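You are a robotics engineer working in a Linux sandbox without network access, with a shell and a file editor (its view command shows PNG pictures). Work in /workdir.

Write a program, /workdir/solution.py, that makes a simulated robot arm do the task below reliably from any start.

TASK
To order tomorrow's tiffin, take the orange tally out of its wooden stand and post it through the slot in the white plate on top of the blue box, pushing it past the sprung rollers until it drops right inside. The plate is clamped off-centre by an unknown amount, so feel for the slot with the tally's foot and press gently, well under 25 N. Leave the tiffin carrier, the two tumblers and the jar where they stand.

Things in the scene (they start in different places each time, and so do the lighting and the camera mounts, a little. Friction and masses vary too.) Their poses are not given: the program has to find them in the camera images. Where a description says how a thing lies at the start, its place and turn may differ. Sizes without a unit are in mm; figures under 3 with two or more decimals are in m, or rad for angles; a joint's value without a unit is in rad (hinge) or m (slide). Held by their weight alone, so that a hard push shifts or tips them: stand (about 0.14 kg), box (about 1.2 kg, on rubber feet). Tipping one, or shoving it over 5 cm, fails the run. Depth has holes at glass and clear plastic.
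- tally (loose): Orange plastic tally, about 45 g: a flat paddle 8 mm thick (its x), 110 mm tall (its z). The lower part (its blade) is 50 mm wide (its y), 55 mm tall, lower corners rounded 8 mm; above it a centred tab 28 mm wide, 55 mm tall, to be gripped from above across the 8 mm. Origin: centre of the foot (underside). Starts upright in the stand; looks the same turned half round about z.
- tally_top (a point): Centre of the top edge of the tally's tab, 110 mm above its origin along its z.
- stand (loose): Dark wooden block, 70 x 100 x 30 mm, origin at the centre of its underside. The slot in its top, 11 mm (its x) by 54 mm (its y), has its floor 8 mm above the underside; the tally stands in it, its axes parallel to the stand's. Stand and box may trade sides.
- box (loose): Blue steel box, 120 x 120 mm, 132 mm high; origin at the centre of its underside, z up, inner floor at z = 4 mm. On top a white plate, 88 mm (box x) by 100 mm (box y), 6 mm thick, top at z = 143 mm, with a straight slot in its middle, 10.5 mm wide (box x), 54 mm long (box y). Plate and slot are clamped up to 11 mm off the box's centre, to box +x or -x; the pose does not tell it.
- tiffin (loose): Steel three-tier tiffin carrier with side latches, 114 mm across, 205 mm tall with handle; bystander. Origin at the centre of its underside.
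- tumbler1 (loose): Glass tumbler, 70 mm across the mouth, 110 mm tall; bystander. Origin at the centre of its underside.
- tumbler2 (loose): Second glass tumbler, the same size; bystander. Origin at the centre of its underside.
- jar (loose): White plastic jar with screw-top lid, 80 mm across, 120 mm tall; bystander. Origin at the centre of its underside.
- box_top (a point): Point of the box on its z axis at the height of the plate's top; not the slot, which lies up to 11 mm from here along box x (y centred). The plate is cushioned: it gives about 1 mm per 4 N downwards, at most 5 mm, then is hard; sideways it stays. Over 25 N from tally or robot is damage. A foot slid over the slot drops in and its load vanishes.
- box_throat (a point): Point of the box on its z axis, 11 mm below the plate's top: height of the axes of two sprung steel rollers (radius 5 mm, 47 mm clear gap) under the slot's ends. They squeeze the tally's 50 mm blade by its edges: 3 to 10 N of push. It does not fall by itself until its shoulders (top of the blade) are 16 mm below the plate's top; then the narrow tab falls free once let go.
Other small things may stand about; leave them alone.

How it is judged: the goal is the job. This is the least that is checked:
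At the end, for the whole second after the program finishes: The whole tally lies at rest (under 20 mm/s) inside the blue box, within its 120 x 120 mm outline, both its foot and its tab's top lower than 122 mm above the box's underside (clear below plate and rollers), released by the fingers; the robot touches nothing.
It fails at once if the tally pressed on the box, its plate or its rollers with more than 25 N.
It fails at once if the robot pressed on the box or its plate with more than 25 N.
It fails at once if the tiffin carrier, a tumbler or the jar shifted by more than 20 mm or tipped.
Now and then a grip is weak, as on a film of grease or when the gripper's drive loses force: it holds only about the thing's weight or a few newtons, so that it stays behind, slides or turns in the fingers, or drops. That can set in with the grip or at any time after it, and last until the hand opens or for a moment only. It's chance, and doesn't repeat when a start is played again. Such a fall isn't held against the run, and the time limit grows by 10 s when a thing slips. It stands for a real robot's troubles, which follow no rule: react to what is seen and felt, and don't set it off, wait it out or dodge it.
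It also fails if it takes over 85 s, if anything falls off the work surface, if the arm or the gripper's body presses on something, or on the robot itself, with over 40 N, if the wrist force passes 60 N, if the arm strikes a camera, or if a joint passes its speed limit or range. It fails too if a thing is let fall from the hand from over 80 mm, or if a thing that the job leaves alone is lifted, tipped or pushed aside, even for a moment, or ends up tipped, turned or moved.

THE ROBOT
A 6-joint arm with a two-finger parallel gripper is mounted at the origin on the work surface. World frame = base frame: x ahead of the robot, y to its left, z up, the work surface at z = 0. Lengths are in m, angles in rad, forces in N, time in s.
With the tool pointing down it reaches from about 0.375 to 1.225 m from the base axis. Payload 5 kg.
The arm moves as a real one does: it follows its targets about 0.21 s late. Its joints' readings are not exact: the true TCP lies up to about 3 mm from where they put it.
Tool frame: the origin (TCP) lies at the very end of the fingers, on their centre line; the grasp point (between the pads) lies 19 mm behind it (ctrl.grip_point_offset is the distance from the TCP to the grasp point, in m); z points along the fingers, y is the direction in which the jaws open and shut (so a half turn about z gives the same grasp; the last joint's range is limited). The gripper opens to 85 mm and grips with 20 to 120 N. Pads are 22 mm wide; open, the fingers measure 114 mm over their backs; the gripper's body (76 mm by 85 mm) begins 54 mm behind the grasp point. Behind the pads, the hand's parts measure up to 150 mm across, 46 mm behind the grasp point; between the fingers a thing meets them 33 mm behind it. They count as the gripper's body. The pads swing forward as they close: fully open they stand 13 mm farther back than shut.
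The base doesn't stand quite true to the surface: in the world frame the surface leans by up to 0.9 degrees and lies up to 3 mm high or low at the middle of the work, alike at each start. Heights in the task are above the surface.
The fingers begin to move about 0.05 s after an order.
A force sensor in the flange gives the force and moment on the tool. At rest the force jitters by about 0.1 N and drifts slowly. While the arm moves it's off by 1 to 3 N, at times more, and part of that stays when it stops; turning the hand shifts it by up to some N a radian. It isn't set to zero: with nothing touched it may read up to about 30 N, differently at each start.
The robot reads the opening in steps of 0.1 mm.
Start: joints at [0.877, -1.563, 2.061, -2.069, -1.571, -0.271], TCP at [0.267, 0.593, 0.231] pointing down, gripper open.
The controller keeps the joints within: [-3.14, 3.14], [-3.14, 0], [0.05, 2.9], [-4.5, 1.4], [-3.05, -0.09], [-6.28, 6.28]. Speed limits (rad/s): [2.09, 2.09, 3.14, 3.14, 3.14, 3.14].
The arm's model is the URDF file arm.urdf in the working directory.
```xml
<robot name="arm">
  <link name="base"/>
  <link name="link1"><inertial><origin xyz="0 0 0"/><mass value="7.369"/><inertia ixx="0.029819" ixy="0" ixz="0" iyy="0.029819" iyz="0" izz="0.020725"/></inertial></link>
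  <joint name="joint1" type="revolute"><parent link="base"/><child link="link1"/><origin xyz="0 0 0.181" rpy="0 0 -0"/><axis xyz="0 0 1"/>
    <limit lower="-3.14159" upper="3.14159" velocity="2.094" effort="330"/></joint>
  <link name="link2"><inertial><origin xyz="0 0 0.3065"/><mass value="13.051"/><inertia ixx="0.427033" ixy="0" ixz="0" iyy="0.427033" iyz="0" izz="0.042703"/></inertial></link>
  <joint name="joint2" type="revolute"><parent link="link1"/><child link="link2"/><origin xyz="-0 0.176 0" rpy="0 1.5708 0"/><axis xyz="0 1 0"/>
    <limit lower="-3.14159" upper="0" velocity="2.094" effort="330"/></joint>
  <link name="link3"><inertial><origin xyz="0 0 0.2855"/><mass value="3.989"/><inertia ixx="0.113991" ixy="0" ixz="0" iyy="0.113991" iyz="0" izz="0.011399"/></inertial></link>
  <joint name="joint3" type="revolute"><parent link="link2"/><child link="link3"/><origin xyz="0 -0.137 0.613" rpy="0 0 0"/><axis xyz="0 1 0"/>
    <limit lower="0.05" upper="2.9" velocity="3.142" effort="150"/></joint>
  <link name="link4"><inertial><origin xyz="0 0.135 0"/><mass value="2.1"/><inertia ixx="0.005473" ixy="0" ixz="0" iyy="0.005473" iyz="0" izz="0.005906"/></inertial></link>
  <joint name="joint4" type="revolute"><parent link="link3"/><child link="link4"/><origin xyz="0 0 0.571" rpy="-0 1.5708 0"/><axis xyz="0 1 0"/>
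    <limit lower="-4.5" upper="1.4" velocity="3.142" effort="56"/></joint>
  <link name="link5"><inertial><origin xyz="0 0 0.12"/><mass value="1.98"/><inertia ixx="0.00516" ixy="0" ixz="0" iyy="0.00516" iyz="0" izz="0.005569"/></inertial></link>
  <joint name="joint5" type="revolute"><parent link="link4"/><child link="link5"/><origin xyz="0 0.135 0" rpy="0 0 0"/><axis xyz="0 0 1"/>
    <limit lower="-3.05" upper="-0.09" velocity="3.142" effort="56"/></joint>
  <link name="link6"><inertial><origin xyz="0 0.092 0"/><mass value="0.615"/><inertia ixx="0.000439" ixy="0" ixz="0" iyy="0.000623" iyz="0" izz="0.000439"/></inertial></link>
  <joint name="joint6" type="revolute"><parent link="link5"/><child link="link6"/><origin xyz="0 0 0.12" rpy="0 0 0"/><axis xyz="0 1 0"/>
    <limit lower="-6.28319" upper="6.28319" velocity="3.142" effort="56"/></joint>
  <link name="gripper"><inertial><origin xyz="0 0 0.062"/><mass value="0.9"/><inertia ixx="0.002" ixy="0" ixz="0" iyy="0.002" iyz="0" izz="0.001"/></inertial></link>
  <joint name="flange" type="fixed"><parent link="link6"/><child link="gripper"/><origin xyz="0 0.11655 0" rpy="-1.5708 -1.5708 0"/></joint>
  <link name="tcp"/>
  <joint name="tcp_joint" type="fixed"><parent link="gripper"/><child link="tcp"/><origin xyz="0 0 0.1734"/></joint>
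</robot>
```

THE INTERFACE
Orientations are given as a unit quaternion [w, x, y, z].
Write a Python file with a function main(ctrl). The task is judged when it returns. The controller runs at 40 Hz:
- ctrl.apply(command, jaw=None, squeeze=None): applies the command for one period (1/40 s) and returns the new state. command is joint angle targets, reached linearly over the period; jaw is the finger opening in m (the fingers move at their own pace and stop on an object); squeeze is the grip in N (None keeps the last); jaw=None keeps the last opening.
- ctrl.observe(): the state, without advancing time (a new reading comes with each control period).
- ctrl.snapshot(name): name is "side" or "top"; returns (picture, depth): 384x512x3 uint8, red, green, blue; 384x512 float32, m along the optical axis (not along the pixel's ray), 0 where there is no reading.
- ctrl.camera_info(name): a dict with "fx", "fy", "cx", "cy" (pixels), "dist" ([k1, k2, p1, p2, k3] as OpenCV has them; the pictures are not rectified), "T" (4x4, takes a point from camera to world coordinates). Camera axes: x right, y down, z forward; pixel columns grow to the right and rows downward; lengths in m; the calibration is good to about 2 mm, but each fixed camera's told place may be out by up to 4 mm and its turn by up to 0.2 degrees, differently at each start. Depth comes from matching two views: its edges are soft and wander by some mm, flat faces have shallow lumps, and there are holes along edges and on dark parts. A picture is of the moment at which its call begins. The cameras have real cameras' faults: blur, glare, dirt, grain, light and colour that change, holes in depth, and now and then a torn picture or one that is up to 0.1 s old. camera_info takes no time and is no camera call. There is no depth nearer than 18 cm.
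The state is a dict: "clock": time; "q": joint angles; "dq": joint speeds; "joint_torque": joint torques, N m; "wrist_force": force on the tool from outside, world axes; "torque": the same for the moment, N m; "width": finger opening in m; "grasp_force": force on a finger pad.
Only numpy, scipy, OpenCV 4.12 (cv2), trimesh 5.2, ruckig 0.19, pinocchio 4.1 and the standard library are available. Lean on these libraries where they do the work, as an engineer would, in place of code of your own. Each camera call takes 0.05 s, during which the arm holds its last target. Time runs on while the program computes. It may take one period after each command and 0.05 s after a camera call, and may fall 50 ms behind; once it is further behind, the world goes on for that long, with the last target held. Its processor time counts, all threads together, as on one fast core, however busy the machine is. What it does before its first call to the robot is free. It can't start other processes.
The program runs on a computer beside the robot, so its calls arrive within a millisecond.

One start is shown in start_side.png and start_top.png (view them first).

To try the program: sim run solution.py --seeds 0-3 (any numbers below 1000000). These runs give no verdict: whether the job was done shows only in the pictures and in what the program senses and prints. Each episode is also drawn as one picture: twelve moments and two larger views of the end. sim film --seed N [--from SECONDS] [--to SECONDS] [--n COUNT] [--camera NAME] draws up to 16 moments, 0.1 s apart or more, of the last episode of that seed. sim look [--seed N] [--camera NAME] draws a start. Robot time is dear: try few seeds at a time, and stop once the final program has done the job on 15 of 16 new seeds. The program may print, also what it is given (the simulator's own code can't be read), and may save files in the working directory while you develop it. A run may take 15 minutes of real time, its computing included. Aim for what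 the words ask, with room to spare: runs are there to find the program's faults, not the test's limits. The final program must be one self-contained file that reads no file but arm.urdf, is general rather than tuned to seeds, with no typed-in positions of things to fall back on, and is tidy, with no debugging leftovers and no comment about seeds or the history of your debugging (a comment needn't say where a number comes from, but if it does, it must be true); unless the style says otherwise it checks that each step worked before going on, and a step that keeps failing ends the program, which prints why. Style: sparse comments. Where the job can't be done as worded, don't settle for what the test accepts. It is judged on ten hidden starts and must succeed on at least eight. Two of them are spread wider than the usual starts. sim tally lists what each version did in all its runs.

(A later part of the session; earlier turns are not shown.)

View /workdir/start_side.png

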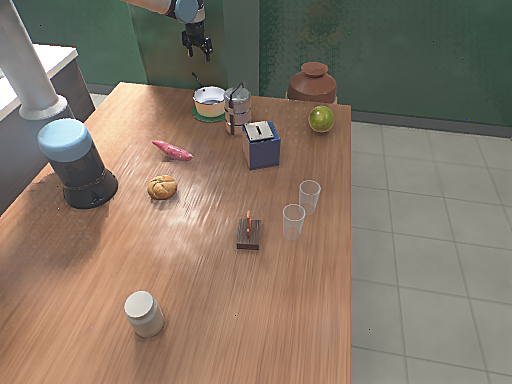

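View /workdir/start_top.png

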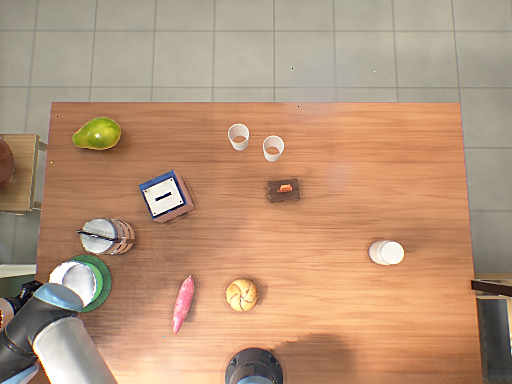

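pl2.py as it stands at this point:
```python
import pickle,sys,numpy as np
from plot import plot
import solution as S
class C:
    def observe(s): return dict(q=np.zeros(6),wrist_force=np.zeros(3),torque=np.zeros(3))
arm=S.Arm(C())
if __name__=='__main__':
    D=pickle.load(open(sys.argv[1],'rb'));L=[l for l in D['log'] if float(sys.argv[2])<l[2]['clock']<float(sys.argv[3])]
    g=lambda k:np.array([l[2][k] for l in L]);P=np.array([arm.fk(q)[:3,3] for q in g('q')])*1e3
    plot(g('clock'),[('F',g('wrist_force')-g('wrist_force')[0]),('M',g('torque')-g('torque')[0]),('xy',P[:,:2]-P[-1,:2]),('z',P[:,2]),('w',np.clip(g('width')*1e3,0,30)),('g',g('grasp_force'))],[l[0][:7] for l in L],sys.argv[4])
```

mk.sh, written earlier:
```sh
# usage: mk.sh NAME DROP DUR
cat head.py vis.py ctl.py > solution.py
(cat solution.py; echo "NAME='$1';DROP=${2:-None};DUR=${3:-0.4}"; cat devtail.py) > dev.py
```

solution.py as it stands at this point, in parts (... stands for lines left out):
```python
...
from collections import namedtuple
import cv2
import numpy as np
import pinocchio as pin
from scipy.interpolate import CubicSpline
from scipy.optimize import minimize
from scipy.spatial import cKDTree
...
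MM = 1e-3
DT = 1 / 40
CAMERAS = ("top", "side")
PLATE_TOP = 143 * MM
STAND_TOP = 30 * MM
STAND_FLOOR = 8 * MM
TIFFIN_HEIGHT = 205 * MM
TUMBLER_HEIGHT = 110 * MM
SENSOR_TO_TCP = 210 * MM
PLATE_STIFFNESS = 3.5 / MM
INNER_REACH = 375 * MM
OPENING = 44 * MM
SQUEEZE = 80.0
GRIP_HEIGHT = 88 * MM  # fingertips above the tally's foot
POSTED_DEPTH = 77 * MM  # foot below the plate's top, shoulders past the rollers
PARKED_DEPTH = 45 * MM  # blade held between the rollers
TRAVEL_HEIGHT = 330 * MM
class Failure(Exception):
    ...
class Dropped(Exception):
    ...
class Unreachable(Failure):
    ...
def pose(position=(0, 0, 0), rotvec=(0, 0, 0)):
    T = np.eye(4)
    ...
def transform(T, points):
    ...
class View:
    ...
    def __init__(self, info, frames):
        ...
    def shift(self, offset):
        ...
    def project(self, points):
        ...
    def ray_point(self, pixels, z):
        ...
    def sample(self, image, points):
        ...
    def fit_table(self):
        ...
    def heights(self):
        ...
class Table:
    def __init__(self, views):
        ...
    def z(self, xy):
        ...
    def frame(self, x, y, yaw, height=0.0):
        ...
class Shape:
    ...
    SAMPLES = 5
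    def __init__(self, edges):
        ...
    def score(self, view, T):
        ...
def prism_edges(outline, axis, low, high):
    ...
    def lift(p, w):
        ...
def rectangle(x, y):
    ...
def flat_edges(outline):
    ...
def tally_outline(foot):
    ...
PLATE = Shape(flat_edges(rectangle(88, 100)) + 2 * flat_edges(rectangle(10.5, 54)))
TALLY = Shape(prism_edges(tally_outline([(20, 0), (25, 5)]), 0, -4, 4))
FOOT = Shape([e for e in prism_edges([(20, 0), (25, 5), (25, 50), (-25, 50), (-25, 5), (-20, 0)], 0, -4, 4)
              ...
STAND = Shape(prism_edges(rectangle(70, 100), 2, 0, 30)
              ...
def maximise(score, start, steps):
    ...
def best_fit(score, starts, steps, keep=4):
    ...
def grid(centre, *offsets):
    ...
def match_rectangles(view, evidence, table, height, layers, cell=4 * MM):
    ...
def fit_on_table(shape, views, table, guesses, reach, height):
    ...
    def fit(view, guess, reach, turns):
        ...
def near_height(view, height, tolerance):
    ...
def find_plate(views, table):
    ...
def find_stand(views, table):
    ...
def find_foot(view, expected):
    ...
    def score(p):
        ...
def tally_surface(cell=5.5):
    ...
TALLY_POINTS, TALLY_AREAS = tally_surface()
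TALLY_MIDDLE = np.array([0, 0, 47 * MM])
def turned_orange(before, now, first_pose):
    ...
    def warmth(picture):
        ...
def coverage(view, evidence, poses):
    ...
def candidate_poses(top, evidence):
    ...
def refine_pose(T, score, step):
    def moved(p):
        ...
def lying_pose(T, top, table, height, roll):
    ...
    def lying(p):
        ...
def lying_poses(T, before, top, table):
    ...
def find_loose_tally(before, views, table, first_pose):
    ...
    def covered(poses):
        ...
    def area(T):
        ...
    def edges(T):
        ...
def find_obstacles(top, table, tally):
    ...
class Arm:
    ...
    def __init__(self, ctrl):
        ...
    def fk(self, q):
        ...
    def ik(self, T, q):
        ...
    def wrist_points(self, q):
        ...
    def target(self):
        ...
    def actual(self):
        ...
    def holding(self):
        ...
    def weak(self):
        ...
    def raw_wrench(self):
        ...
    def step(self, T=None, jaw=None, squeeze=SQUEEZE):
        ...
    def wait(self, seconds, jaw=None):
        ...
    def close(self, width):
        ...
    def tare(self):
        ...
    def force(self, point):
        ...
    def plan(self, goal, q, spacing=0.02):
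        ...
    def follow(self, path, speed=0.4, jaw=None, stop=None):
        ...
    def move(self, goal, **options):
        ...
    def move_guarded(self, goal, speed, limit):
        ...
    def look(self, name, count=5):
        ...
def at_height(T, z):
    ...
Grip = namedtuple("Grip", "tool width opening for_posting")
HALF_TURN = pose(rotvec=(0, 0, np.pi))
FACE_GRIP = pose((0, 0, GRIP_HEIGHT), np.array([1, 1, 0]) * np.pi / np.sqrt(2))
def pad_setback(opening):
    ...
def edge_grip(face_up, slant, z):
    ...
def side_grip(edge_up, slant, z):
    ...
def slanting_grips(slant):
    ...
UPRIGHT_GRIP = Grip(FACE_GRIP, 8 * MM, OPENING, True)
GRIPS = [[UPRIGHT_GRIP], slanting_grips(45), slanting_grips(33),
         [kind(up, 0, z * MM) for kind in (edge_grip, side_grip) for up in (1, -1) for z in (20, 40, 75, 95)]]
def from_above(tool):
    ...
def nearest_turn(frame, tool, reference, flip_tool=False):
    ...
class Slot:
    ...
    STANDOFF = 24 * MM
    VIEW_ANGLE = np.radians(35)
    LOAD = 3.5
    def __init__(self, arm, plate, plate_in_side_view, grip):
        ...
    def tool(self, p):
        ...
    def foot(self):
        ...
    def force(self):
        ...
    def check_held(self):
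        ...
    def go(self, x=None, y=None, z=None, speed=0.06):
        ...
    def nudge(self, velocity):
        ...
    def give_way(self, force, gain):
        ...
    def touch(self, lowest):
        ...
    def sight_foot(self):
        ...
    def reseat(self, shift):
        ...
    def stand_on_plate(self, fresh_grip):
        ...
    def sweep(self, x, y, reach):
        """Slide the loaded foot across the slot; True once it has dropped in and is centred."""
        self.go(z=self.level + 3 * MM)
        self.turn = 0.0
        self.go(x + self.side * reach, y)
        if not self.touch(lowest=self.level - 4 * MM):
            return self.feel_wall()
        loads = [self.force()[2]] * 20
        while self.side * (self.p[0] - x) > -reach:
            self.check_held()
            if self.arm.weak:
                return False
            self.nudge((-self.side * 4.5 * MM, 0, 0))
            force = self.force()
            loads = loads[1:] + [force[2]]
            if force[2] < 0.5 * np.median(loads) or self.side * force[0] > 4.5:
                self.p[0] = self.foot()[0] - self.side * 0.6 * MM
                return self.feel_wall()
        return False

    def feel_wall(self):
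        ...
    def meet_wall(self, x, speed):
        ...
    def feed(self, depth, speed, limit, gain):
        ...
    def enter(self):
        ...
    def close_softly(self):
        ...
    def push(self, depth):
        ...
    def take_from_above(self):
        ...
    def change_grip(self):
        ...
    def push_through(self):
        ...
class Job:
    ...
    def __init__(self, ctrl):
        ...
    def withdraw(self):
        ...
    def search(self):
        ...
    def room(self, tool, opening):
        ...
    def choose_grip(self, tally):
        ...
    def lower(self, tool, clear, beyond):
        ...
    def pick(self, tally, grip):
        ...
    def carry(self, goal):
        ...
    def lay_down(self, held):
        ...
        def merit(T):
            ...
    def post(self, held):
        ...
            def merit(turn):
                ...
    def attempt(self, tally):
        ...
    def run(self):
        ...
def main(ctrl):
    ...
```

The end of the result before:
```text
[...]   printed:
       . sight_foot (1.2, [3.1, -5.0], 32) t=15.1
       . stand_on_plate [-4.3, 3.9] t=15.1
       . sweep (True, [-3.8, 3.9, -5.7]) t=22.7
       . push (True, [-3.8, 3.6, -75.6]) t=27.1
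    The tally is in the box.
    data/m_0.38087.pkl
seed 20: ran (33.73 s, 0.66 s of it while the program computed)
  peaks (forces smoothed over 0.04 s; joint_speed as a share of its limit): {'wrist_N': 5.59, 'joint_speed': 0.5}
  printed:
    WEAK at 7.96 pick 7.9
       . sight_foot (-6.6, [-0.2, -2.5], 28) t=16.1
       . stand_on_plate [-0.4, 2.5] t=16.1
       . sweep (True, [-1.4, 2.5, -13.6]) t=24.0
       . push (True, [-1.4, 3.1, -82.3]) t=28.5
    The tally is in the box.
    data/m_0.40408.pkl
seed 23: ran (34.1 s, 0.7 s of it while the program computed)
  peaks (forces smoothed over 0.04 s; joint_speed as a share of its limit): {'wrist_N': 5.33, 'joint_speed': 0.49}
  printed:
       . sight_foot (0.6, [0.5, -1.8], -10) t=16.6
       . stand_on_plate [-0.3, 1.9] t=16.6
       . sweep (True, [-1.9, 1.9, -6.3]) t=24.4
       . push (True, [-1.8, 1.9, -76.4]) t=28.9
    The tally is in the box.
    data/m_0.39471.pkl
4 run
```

```bash
cd /workdir; python3 pl2.py data/m_0.40408.pkl 6 33 pics/b.png
```

View /workdir/pics/b.png

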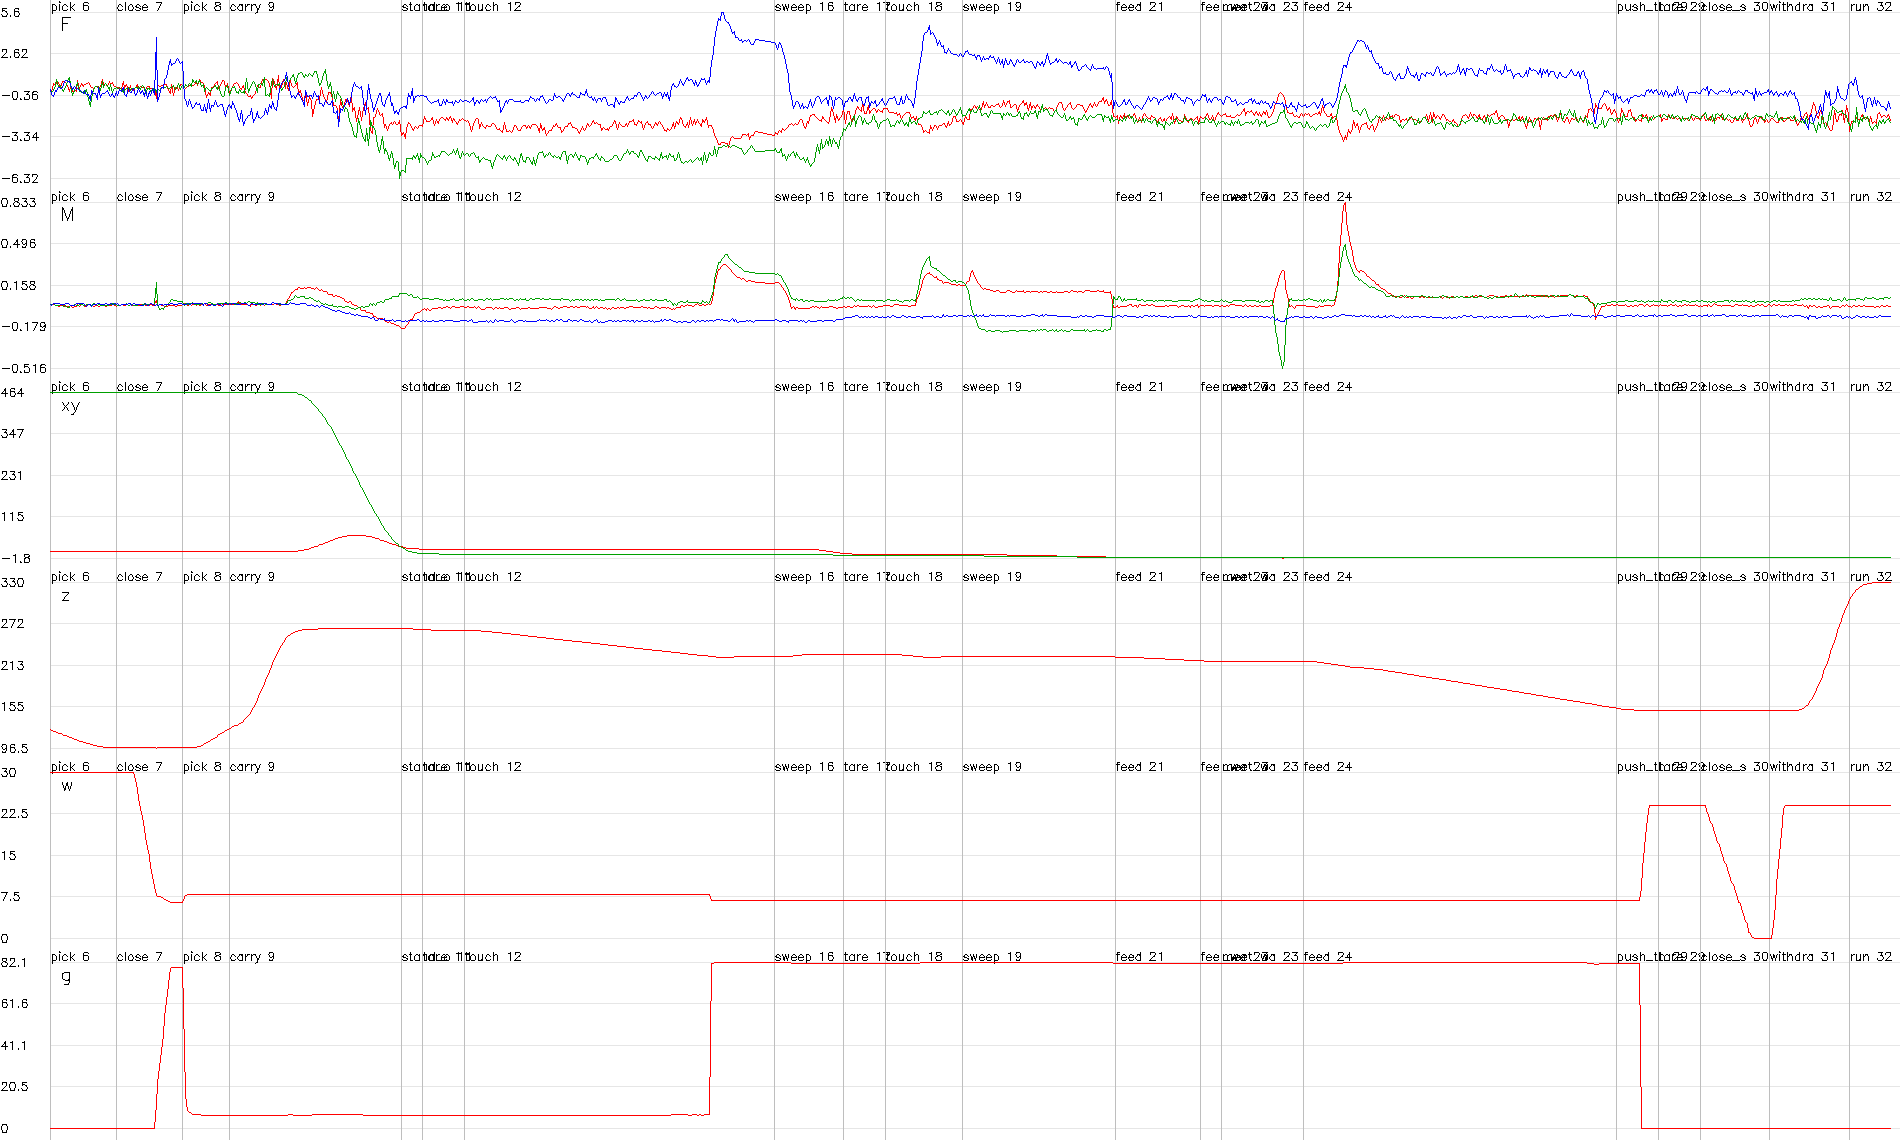

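```bash
cd /workdir; python3 - <<'E'
s=open('ctl.py').read()
a="            self.nudge((-self.side * 4.5 * MM, 0, 0))\n"
assert a in s
s=s.replace(a,"            self.nudge((-self.side * 4.5 * MM, 0, 0.15 * MM * (np.median(loads) - self.LOAD)))\n")
open('ctl.py','w').write(s)
E
sh mk.sh n; sed -n '1,/^class Arm/p' solution.py; awk 'length>120' solution.py; python3 - <<'E'
import ast,re
s=open('/workdir/solution.py').read()
for n in set(re.findall(r'(?:def|class) (\w+)',s))|set(re.findall(r'^\s*([A-Z_]+) =',s,re.M)):
    if len(re.findall(r'\b'+n+r'\b',s))<2: print('unused',n)
E
```

```text
"""Take the tally from its stand and post it through the slot of the blue box."""
from collections import namedtuple

import cv2
import numpy as np
import pinocchio as pin
from scipy.interpolate import CubicSpline
from scipy.optimize import minimize
from scipy.spatial import cKDTree

cv2.setNumThreads(1)

MM = 1e-3
DT = 1 / 40
CAMERAS = ("top", "side")
PLATE_TOP = 143 * MM
STAND_TOP = 30 * MM
STAND_FLOOR = 8 * MM
TIFFIN_HEIGHT = 205 * MM
TUMBLER_HEIGHT = 110 * MM
SENSOR_TO_TCP = 210 * MM
PLATE_STIFFNESS = 3.5 / MM
INNER_REACH = 375 * MM
OPENING = 44 * MM
SQUEEZE = 80.0
GRIP_HEIGHT = 88 * MM  # fingertips above the tally's foot
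POSTED_DEPTH = 77 * MM  # foot below the plate's top, shoulders past the rollers
PARKED_DEPTH = 45 * MM  # blade held between the rollers
TRAVEL_HEIGHT = 330 * MM


class Failure(Exception):
    """The job cannot go on."""


class Dropped(Exception):
    """The fingers no longer hold the tally."""


class Unreachable(Failure):
    """A pose lies outside the arm's range."""


def pose(position=(0, 0, 0), rotvec=(0, 0, 0)):
    T = np.eye(4)
    T[:3, :3] = cv2.Rodrigues(np.array(rotvec, float))[0]
    T[:3, 3] = position
    return T


def transform(T, points):
    return points @ T[:3, :3].T + T[:3, 3]


class View:
    """Several pictures from one camera, merged so that grain and torn frames drop out."""

    def __init__(self, info, frames):
        self.T = np.array(info["T"])
        self.T_inv = np.linalg.inv(self.T)
        self.K = np.array([[info["fx"], 0, info["cx"]], [0, info["fy"], info["cy"]], [0, 0, 1]])
        self.eye = self.T[:3, 3]
        dist = np.array(info["dist"], float)
        colours = np.sort([f[0] for f in frames], axis=0)
        colour = colours[1:-1].mean(axis=0, dtype=np.float32)
        depths = np.sort([f[1] for f in frames], axis=0)
        holes = (depths == 0).sum(axis=0)
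        middle = np.minimum((holes + len(frames)) // 2, len(frames) - 1)
        depth = np.take_along_axis(depths, middle[None], axis=0)[0]
        size = depth.shape[::-1]
        maps = cv2.initUndistortRectifyMap(self.K, dist, None, self.K, size, cv2.CV_32FC1)
        self.colour = cv2.remap(colour, *maps, cv2.INTER_LINEAR)
        depth = cv2.remap(depth, *maps, cv2.INTER_NEAREST)
        depth[depth == 0] = np.nan
        v, u = np.indices(depth.shape)
        rays = np.dstack([u, v, np.ones_like(u)]) @ np.linalg.inv(self.K).T
        self.depth = depth
        self.points = transform(self.T, rays * depth[..., None])
        smooth = cv2.GaussianBlur(np.sqrt(self.colour), (0, 0), 0.6)
        self.gradient = [cv2.Scharr(smooth, cv2.CV_32F, *d) / 32 for d in ((1, 0), (0, 1))]

    def shift(self, offset):
        self.T = pose(offset) @ self.T
        self.T_inv = np.linalg.inv(self.T)
        self.eye = self.T[:3, 3]
        self.points = self.points + offset

    def project(self, points):
        p = transform(self.T_inv, points) @ self.K.T
        return p[..., :2] / p[..., 2:]

    def ray_point(self, pixels, z):
        """Where the pixels' rays reach the height z."""
        rays = np.insert(pixels, 2, 1, axis=-1) @ np.linalg.inv(self.K).T @ self.T[:3, :3].T
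        return self.eye + rays * (z - self.eye[2]) / rays[..., 2:]

    def sample(self, image, points):
        return cv2.remap(image, np.float32(self.project(points)), None, cv2.INTER_LINEAR)

    def fit_table(self):
        """Coefficients of z = a x + b y + c, and the middle of the points fitted."""
        p = self.points[::3, ::3].reshape(-1, 3)
        p = p[(np.abs(p[:, 2]) < 0.04) & (np.hypot(p[:, 0], p[:, 1]) < 0.9) & (p[:, 0] > 0.25)]
        A = np.c_[p[:, :2], np.ones(len(p))]
        keep = np.ones(len(p), bool)
        for tolerance in (0.02, 0.01, 0.006, 0.005):
            plane = np.linalg.lstsq(A[keep], p[keep, 2], rcond=None)[0]
            keep = np.abs(p[:, 2] - A @ plane) < tolerance
        return plane, p[keep].mean(axis=0)

    def heights(self):
        a, b, c = self.fit_table()[0]
        return (self.points @ [-a, -b, 1] - c).astype(np.float32)


class Table:
    def __init__(self, views):
        planes, middles = zip(*(v.fit_table() for v in views))
        self.slope = np.mean(planes, axis=0)[:2]
        self.middle = np.mean(middles, axis=0)[:2]
        measured = self.slope @ self.middle + np.mean(planes, axis=0)[2]
        # Depth has a bias as large as the surface's true offset, so it is only partly trusted.
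        self.level = np.clip(0.3 * measured, -2 * MM, 2 * MM)
        self.lean = pose(rotvec=(self.slope[1], -self.slope[0], 0))

    def z(self, xy):
        return (xy - self.middle) @ self.slope + self.level

    def frame(self, x, y, yaw, height=0.0):
        return pose((x, y, self.z(np.array([x, y])))) @ self.lean @ pose((0, 0, height), (0, 0, yaw))


class Shape:
    """Short straight edges, each with the normals of the two faces that meet in it."""
    SAMPLES = 5

    def __init__(self, edges):
        pieces = []
        for a, b, n1, n2 in edges:
            a, b = np.array(a) * MM, np.array(b) * MM
            cuts = np.linspace(a, b, int(np.ceil(np.linalg.norm(b - a) / (28.5 * MM))) + 1)
            pieces += [(p, q, n1, n2) for p, q in zip(cuts, cuts[1:])]
        self.a, self.b, self.n1, self.n2 = (np.array(c, float) for c in zip(*pieces))
        t = (np.arange(self.SAMPLES) + 0.5) / self.SAMPLES
        self.samples = self.a[:, None] + t[:, None] * (self.b - self.a)[:, None]

    def score(self, view, T):
        """Colour contrast across the edges that face the camera, summed over their length."""
        to_eye = (view.eye - T[:3, 3]) @ T[:3, :3] - self.a
        facing = [(to_eye * n).sum(axis=1) > 0 for n in (self.n1, self.n2)]
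        uv = view.project(transform(T, self.samples)).astype(np.float32)
        along = uv[:, -1] - uv[:, 0]
        du, dv = (cv2.remap(g, uv, None, cv2.INTER_CUBIC).mean(axis=1) for g in view.gradient)
        across = du * along[:, 1:] - dv * along[:, :1]
        return np.linalg.norm(across, axis=1) @ (facing[0] | facing[1])


def prism_edges(outline, axis, low, high):
    """Edges of an anticlockwise outline drawn out along an axis."""
    def lift(p, w):
        return np.roll([w, p[0], p[1]], axis)

    outline = np.array(outline, float)
    sides = np.roll(outline, -1, axis=0) - outline
    normals = [lift((s[1], -s[0]), 0) for s in sides]
    edges = []
    for i, (p, s) in enumerate(zip(outline, sides)):
        edges.append((lift(p, low), lift(p + s, low), normals[i], lift((0, 0), -1)))
        edges.append((lift(p, high), lift(p + s, high), normals[i], lift((0, 0), 1)))
        edges.append((lift(p, low), lift(p, high), normals[i], normals[i - 1]))
    return edges


def rectangle(x, y):
    return [(-x / 2, -y / 2), (x / 2, -y / 2), (x / 2, y / 2), (-x / 2, y / 2)]


def flat_edges(outline):
    up = (0, 0, 1)
    return [((*p, 0), (*q, 0), up, up) for p, q in zip(outline, outline[1:] + outline[:1])]


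def tally_outline(foot):
    right = foot + [(25, 55), (14, 55), (14, 110)]
    return right + [(-y, z) for y, z in right[::-1]]


PLATE = Shape(flat_edges(rectangle(88, 100)) + 2 * flat_edges(rectangle(10.5, 54)))
TALLY = Shape(prism_edges(tally_outline([(20, 0), (25, 5)]), 0, -4, 4))
FOOT = Shape([e for e in prism_edges([(20, 0), (25, 5), (25, 50), (-25, 50), (-25, 5), (-20, 0)], 0, -4, 4)
              if min(e[0][2], e[1][2]) < 50])
STAND = Shape(prism_edges(rectangle(70, 100), 2, 0, 30)
              + prism_edges([(y, z + 8) for y, z in tally_outline([(25, 22)])], 0, -4, 4)[:-3])


def maximise(score, start, steps):
    simplex = np.vstack([np.zeros(len(steps)), np.eye(len(steps))])
    result = minimize(lambda s: -score(start + s * steps), simplex[0], method="Nelder-Mead",
                      options={"initial_simplex": simplex, "xatol": 0.05, "fatol": np.inf})
    return start + result.x * steps, -result.fun


def best_fit(score, starts, steps, keep=4):
    starts = sorted(map(np.array, starts), key=score, reverse=True)[:keep]
    return max((maximise(score, s, np.array(steps)) for s in starts), key=lambda r: r[1])


def grid(centre, *offsets):
    return centre + np.stack(np.meshgrid(*offsets), axis=-1).reshape(-1, len(offsets))


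def match_rectangles(view, evidence, table, height, layers, cell=4 * MM):
    """Best (x, y, yaw) of nested weighted rectangles in the evidence, laid out in plan at a height."""
    xy = np.stack(np.meshgrid(np.arange(0.2, 1.1, cell), np.arange(-0.7, 0.7, cell), indexing="ij"), axis=-1)
    plan = view.sample(np.float32(evidence), np.dstack([xy, table.z(xy) + height]))
    r = np.arange(-29, 30) * cell
    x, y = np.meshgrid(r, r, indexing="ij")
    best = (-np.inf,)
    for yaw in np.radians(np.arange(-90, 90, 6)):
        u, v = x * np.cos(yaw) + y * np.sin(yaw), y * np.cos(yaw) - x * np.sin(yaw)
        kernel = np.zeros(x.shape, np.float32)
        for size_x, size_y, weight in layers:
            kernel[(np.abs(u) < size_x * MM / 2) & (np.abs(v) < size_y * MM / 2)] = weight
        response = cv2.filter2D(plan, -1, kernel / kernel[kernel > 0].sum(), borderType=cv2.BORDER_CONSTANT)
        i = np.unravel_index(response.argmax(), response.shape)
        best = max(best, (response[i], *xy[i], yaw))
    return best[0], np.array(best[1:])


def fit_on_table(shape, views, table, guesses, reach, height):
    """Best pose near one of the guesses, and that pose as the side camera alone sees it."""
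    def fit(view, guess, reach, turns):
        offsets = np.arange(-reach, reach + MM, 3 * MM)
        return best_fit(lambda p: shape.score(view, table.frame(*p, height)),
                        grid(guess, offsets, offsets, np.radians(turns)), (2 * MM, 2 * MM, 0.03))

    top, side = views
    fits = []
    for guess in guesses:
        best, top_score = fit(top, guess, reach, [-8, -4, 0, 4, 8])
        other, side_score = fit(side, best, 15 * MM, [0])
        fits.append((top_score + side_score, best, other))
    _, best, other = max(fits, key=lambda f: f[0])
    # The side camera is trusted only across its line of sight.
    sight = best[:2] - side.eye[:2]
    across = np.array([-sight[1], sight[0]]) / np.linalg.norm(sight)
    change = other - best
    if abs(across @ change[:2]) < 15 * MM and abs(change[2]) < np.radians(5):
        best = best + np.r_[0.5 * across * (across @ change[:2]), 0.3 * change[2]]
    return table.frame(*best, height), table.frame(*other[:2], best[2], height)


def near_height(view, height, tolerance):
    heights = view.heights()
    return np.where(np.isnan(heights), 0.4, np.abs(heights - height) < tolerance)


def find_plate(views, table):
    top, height = views[0], PLATE_TOP - 5 * MM
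    quality, box = match_rectangles(top, near_height(top, height, 16 * MM), table, height,
                                    [(160, 160, -0.7), (128, 128, 0), (112, 112, 1)])
    if quality < 0.55:
        raise Failure("the box is not in view")
    return fit_on_table(PLATE, views, table, [box, box + [0, 0, np.pi / 2]], 15 * MM, PLATE_TOP)


def find_stand(views, table):
    top = views[0]
    grey = top.colour.mean(axis=2)
    dark = np.clip(3 * (1 - grey / cv2.medianBlur(np.uint8(grey), 81).clip(1)), 0, 1)
    evidence = near_height(top, STAND_TOP, 12 * MM) * (0.6 + 0.4 * dark)
    quality, stand = match_rectangles(top, evidence, table, STAND_TOP,
                                      [(102, 132, -0.7), (70, 100, 1), (24, 60, 0)])
    if quality < 0.35:
        raise Failure("the stand is not in view")
    return fit_on_table(STAND, views, table, [stand], 6 * MM, 0.0)


def find_foot(view, expected):
    """Offset along its own x and y of the held tally's foot from the pose where it should stand."""
    def score(p):
        return FOOT.score(view, expected @ pose((*p, 0))) * (1 - 0.1 * (p @ p) / (20 * MM) ** 2)

    starts = grid(0.0, np.arange(-10, 11, 2) * MM, np.arange(-21, 22, 3) * MM)
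    return best_fit(score, starts, (1.5 * MM, 2 * MM))[0]


def tally_surface(cell=5.5):
    """Points on the tally's faces, and the outward area vector that each stands for."""
    points, areas = [], []
    for size, centre in (((8, 50, 55), (0, 0, 27.5)), ((8, 28, 55), (0, 0, 82.5))):
        size = np.array(size, float)
        for normal in np.vstack([np.eye(3), -np.eye(3)]):
            counts = np.where(normal, 1, np.round(size / cell)).astype(int)
            offsets = [((np.arange(n) + 0.5) / n - 0.5) * length for n, length in zip(counts, size)]
            spots = grid(centre + normal * size / 2, *offsets)
            spots = spots[(spots[:, 2] != 55) | (np.abs(spots[:, 1]) > 14)]
            points.append(spots)
            areas.append(np.tile(normal * np.prod(np.where(normal, 1, size / counts)), (len(spots), 1)))
    return np.vstack(points) * MM, np.vstack(areas) * MM ** 2


TALLY_POINTS, TALLY_AREAS = tally_surface()
TALLY_MIDDLE = np.array([0, 0, 47 * MM])


def turned_orange(before, now, first_pose):
    """From 0 to 1, how much each pixel has warmed against the first picture with its tally painted out."""
    mask = np.zeros(before.depth.shape, np.uint8)
    outline = before.project(transform(first_pose, TALLY_POINTS))
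    cv2.fillConvexPoly(mask, cv2.convexHull(np.int32(outline.round())), 1)
    empty = cv2.inpaint(np.uint8(before.colour), cv2.dilate(mask, np.ones((5, 5))), 2, cv2.INPAINT_TELEA)

    def warmth(picture):
        logs = np.log(cv2.GaussianBlur(np.float32(picture), (0, 0), 0.7) + 20)
        return logs[..., 0] - 0.4 * logs[..., 1] - 0.6 * logs[..., 2]

    change = warmth(now.colour) - warmth(empty)
    change -= (cv2.medianBlur(np.uint8(np.clip(change * 200 + 128.5, 0, 255)), 61) - np.float32(128)) / 200
    nearby = cv2.dilate(cv2.blur(change, (3, 3)), np.ones((5, 5)))
    return np.clip(change / np.maximum(nearby, 0.14), 0, 1)


def coverage(view, evidence, poses):
    """Area of each pose's silhouette that looks like the tally, less the area that does not."""
    R, origins = poses[:, :3, :3], poses[:, :3, 3]
    points = TALLY_POINTS @ R.transpose(0, 2, 1) + origins[:, None]
    sight = view.eye - origins
    sight /= np.linalg.norm(sight, axis=1, keepdims=True)
    areas = np.maximum((sight[:, None] @ R)[:, 0] @ TALLY_AREAS.T, 0)
    values, depths = np.moveaxis(view.sample(evidence, points), -1, 0)
    hidden = depths < transform(view.T_inv, points)[..., 2] - 25 * MM
    return (areas * ~hidden * (values - 0.4)).sum(axis=1)


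def candidate_poses(top, evidence):
    """Batches of rough poses along the rays through the strongest blobs of evidence."""
    over_table = cv2.dilate(np.uint8(np.abs(top.heights() - 0.1) < 0.12), np.ones((5, 5)))
    blobs = cv2.GaussianBlur(np.maximum(evidence - 0.3, 0) * over_table, (0, 0), 5)
    leans = np.radians([(25, 0, 0), (90, 0, 0)] + [(0, pitch, 0) for pitch in (0, 30, 60, 90, 115, 150)])
    turns = np.array([pose(rotvec=(0, 0, yaw)) @ pose(rotvec=lean) @ pose(-TALLY_MIDDLE)
                      for yaw in np.radians(np.arange(0, 360, 18)) for lean in leans])
    for _ in range(3):
        peak = cv2.minMaxLoc(blobs)[3]
        cv2.circle(blobs, peak, 16, 0, -1)
        for z in np.arange(5, 210, 12) * MM:
            yield pose(top.ray_point(np.array(peak), z)) @ turns


def refine_pose(T, score, step):
    def moved(p):
        return T @ pose(TALLY_MIDDLE + p[:3], p[3:]) @ pose(-TALLY_MIDDLE)

    return moved(maximise(lambda p: score(moved(p)), np.zeros(6), np.repeat([step, 30 * step], 3))[0])


def lying_pose(T, top, table, height, roll):
    """The level pose, its axis at that height and rolled so, that best fits the top view of a rough pose."""
    def lying(p):
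        return table.frame(*p, height) @ tipped

    tipped = pose(rotvec=(0, np.pi / 2, 0)) @ pose(-TALLY_MIDDLE, (0, 0, roll))
    middle = transform(T, TALLY_MIDDLE)
    xy = top.ray_point(top.project(middle), table.z(middle[:2]) + height)[:2]
    near = np.arange(-6, 7, 3) * MM
    starts = grid(np.r_[xy, np.arctan2(T[1, 2], T[0, 2])], near, near, np.radians([-10, -5, 0, 5, 10]))
    return lying(best_fit(lambda p: TALLY.score(top, lying(p)), starts, (1.5 * MM, 1.5 * MM, 0.03), keep=2)[0])


def lying_poses(T, before, top, table):
    """Poses on a face and on an edge, on each support that stands under the rough pose."""
    heights, first_heights = top.heights(), before.heights()
    ridge = np.array([[(0, 18, z) for z in half] for half in ((15, 25, 35, 45), (65, 75, 85, 95))]) * MM
    for support in (0.0, STAND_TOP, PLATE_TOP):
        flat = lying_pose(T, top, table, support + 4 * MM, 0.0)
        if support and not (before.sample(first_heights, transform(flat, ridge)) > support - 12 * MM).any():
            continue
        yield flat
        on_edge = lying_pose(T, top, table, support + 25 * MM, np.pi / 2)
        # On an edge the two ends look alike from above, but the blade stands taller.
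        blade, tab = np.nan_to_num(top.sample(heights, transform(on_edge, ridge)), nan=support + 30 * MM).mean(axis=1)
        if tab > blade:
            reversed_pose = on_edge @ pose((0, 0, 110 * MM), (np.pi, 0, 0))
            on_edge = lying_pose(reversed_pose, top, table, support + 25 * MM, np.pi / 2)
        yield on_edge


def find_loose_tally(before, views, table, first_pose):
    """Pose of the tally wherever it has come to rest, or None if it is not in sight."""
    maps = [np.dstack([turned_orange(b, v, first_pose), v.depth]) for b, v in zip(before, views)]

    def covered(poses):
        # A view washed out by glare must not vote a pose down.
        areas = np.array([coverage(v, m, poses) for v, m in zip(views, maps)])
        return np.maximum(areas, 0.1 * areas).sum(axis=0)

    def area(T):
        return covered(T[None])[0]

    def edges(T):
        return sum(TALLY.score(view, T) for view in views)

    rough = [pair for poses in candidate_poses(views[0], maps[0][..., 0]) for pair in zip(covered(poses), poses)]
    rough = sorted(rough, key=lambda pair: -pair[0])[:10]
    best = max((refine_pose(T, area, 5 * MM) for _, T in rough), key=area)
    if area(best) < 300 * MM ** 2:
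        return None
    resting = list(lying_poses(best, before[0], views[0], table))
    stand = np.r_[first_pose[:2, 3], np.arctan2(first_pose[1, 0], first_pose[0, 0])]
    resting.append(fit_on_table(STAND, views, table, [stand], 6 * MM, 0.0)[0] @ pose((0, 0, STAND_FLOOR)))
    # The usual resting poses are favoured over a free fit.
    options = [(1.0, best), (1.0, refine_pose(best, edges, 1.5 * MM))] + [(1.35, T) for T in resting]
    return max((o for o in options if area(o[1]) > 0.6 * area(best)), key=lambda o: o[0] * edges(o[1]))[1]


def find_obstacles(top, table, tally):
    """Points that fill everything standing on the table but the tally; holes in depth count as glass."""
    heights, grey = top.heights(), top.colour.mean(axis=2)
    solid = (heights > 12 * MM) & (heights < TIFFIN_HEIGHT + 15 * MM)
    points = np.c_[top.points[solid][:, :2], heights[solid]]
    points[:, 2] += table.z(points[:, :2])
    # Soft depth edges smear the tally along the camera's rays, so it is cut out in the picture.
    points = points[cKDTree(top.project(transform(tally, TALLY_POINTS))).query(top.project(points))[0] > 3.5]
    holes = np.isnan(heights) & (grey > 0.6 * np.median(grey[np.abs(heights) < 10 * MM]))
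    for operation, size in ((cv2.MORPH_OPEN, 3), (cv2.MORPH_CLOSE, 11), (cv2.MORPH_OPEN, 7)):
        holes = cv2.morphologyEx(np.uint8(holes), operation, np.ones((size, size)))
    v, u = np.nonzero(holes)
    glass = top.ray_point(np.c_[u, v], 0.85 * TUMBLER_HEIGHT)
    glass[:, 2] = TUMBLER_HEIGHT + 5 * MM
    points = np.vstack([points, glass])
    points = np.vstack([points * [1, 1, share] for share in np.linspace(0.2, 1, 7)])
    return np.unique((points / (4 * MM)).round(), axis=0) * 4 * MM


class Arm:
unused main
```

```bash
cd /workdir; python3 - <<'E'
s=open('vis.py').read()
s=s.replace("PLATE = Shape(","# Outlines are in mm. The slot's edges count double; the edge across the stand's slot is left out.\nPLATE = Shape(")
s=s.replace("class Table:\n",'class Table:\n    """The work surface, which leans a little in the world frame."""\n\n')
open('vis.py','w').write(s)
E
sh mk.sh n; md5sum solution.py; sim run solution.py --seeds 2000-2007
```

```text
437a1089c151ddf467bf9fde3beb90b7  solution.py
seed 2000: ran (32.08 s, 0.58 s of it while the program computed)
  peaks (forces smoothed over 0.04 s; joint_speed as a share of its limit): {'wrist_N': 4.79, 'joint_speed': 0.49}
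  printed:
    The tally is in the box.
seed 2001: ran (33.62 s, 0.57 s of it while the program computed)
  peaks (forces smoothed over 0.04 s; joint_speed as a share of its limit): {'wrist_N': 5.22, 'joint_speed': 0.53}
  printed:
    The tally is in the box.
seed 2002: ran (31.92 s, 0.57 s of it while the program computed)
  peaks (forces smoothed over 0.04 s; joint_speed as a share of its limit): {'wrist_N': 4.98, 'joint_speed': 0.44}
  printed:
    The tally is in the box.
seed 2003: ran (32.69 s, 0.64 s of it while the program computed)
  peaks (forces smoothed over 0.04 s; joint_speed as a share of its limit): {'wrist_N': 5.55, 'joint_speed': 0.49}
  printed:
    The tally is in the box.
seed 2004: ran (33.02 s, 0.72 s of it while the program computed)
  peaks (forces smoothed over 0.04 s; joint_speed as a share of its limit): {'wrist_N': 4.98, 'joint_speed': 0.52}
  printed:
    The tally is in the box.
seed 2005: ran (33.55 s, 0.78 s of it while the program computed)
  peaks (forces smoothed over 0.04 s; joint_speed as a share of its limit): {'wrist_N': 5.1, 'joint_speed': 0.45}
  printed:
    The tally is in the box.
seed 2006: ran (34.26 s, 0.66 s of it while the program computed)
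  peaks (forces smoothed over 0.04 s; joint_speed as a share of its limit): {'wrist_N': 4.73, 'joint_speed': 0.42}
  printed:
    The tally is in the box.
seed 2007: ran (32.92 s, 0.62 s of it while the program computed)
  peaks (forces smoothed over 0.04 s; joint_speed as a share of its limit): {'wrist_N': 4.99, 'joint_speed': 0.52}
  printed:
    The tally is in the box.
seed 2000 drawn, picture: /workdir/pics/film_74_2000.png
seed 2001 drawn, picture: /workdir/pics/film_74_2001.png
seed 2002 drawn, picture: /workdir/pics/film_74_2002.png
seed 2003 drawn, picture: /workdir/pics/film_74_2003.png
seed 2004 drawn, picture: /workdir/pics/film_74_2004.png
seed 2005 drawn, picture: /workdir/pics/film_74_2005.png
seed 2006 drawn, picture: /workdir/pics/film_74_2006.png
seed 2007 drawn, picture: /workdir/pics/film_74_2007.png
8 run
```

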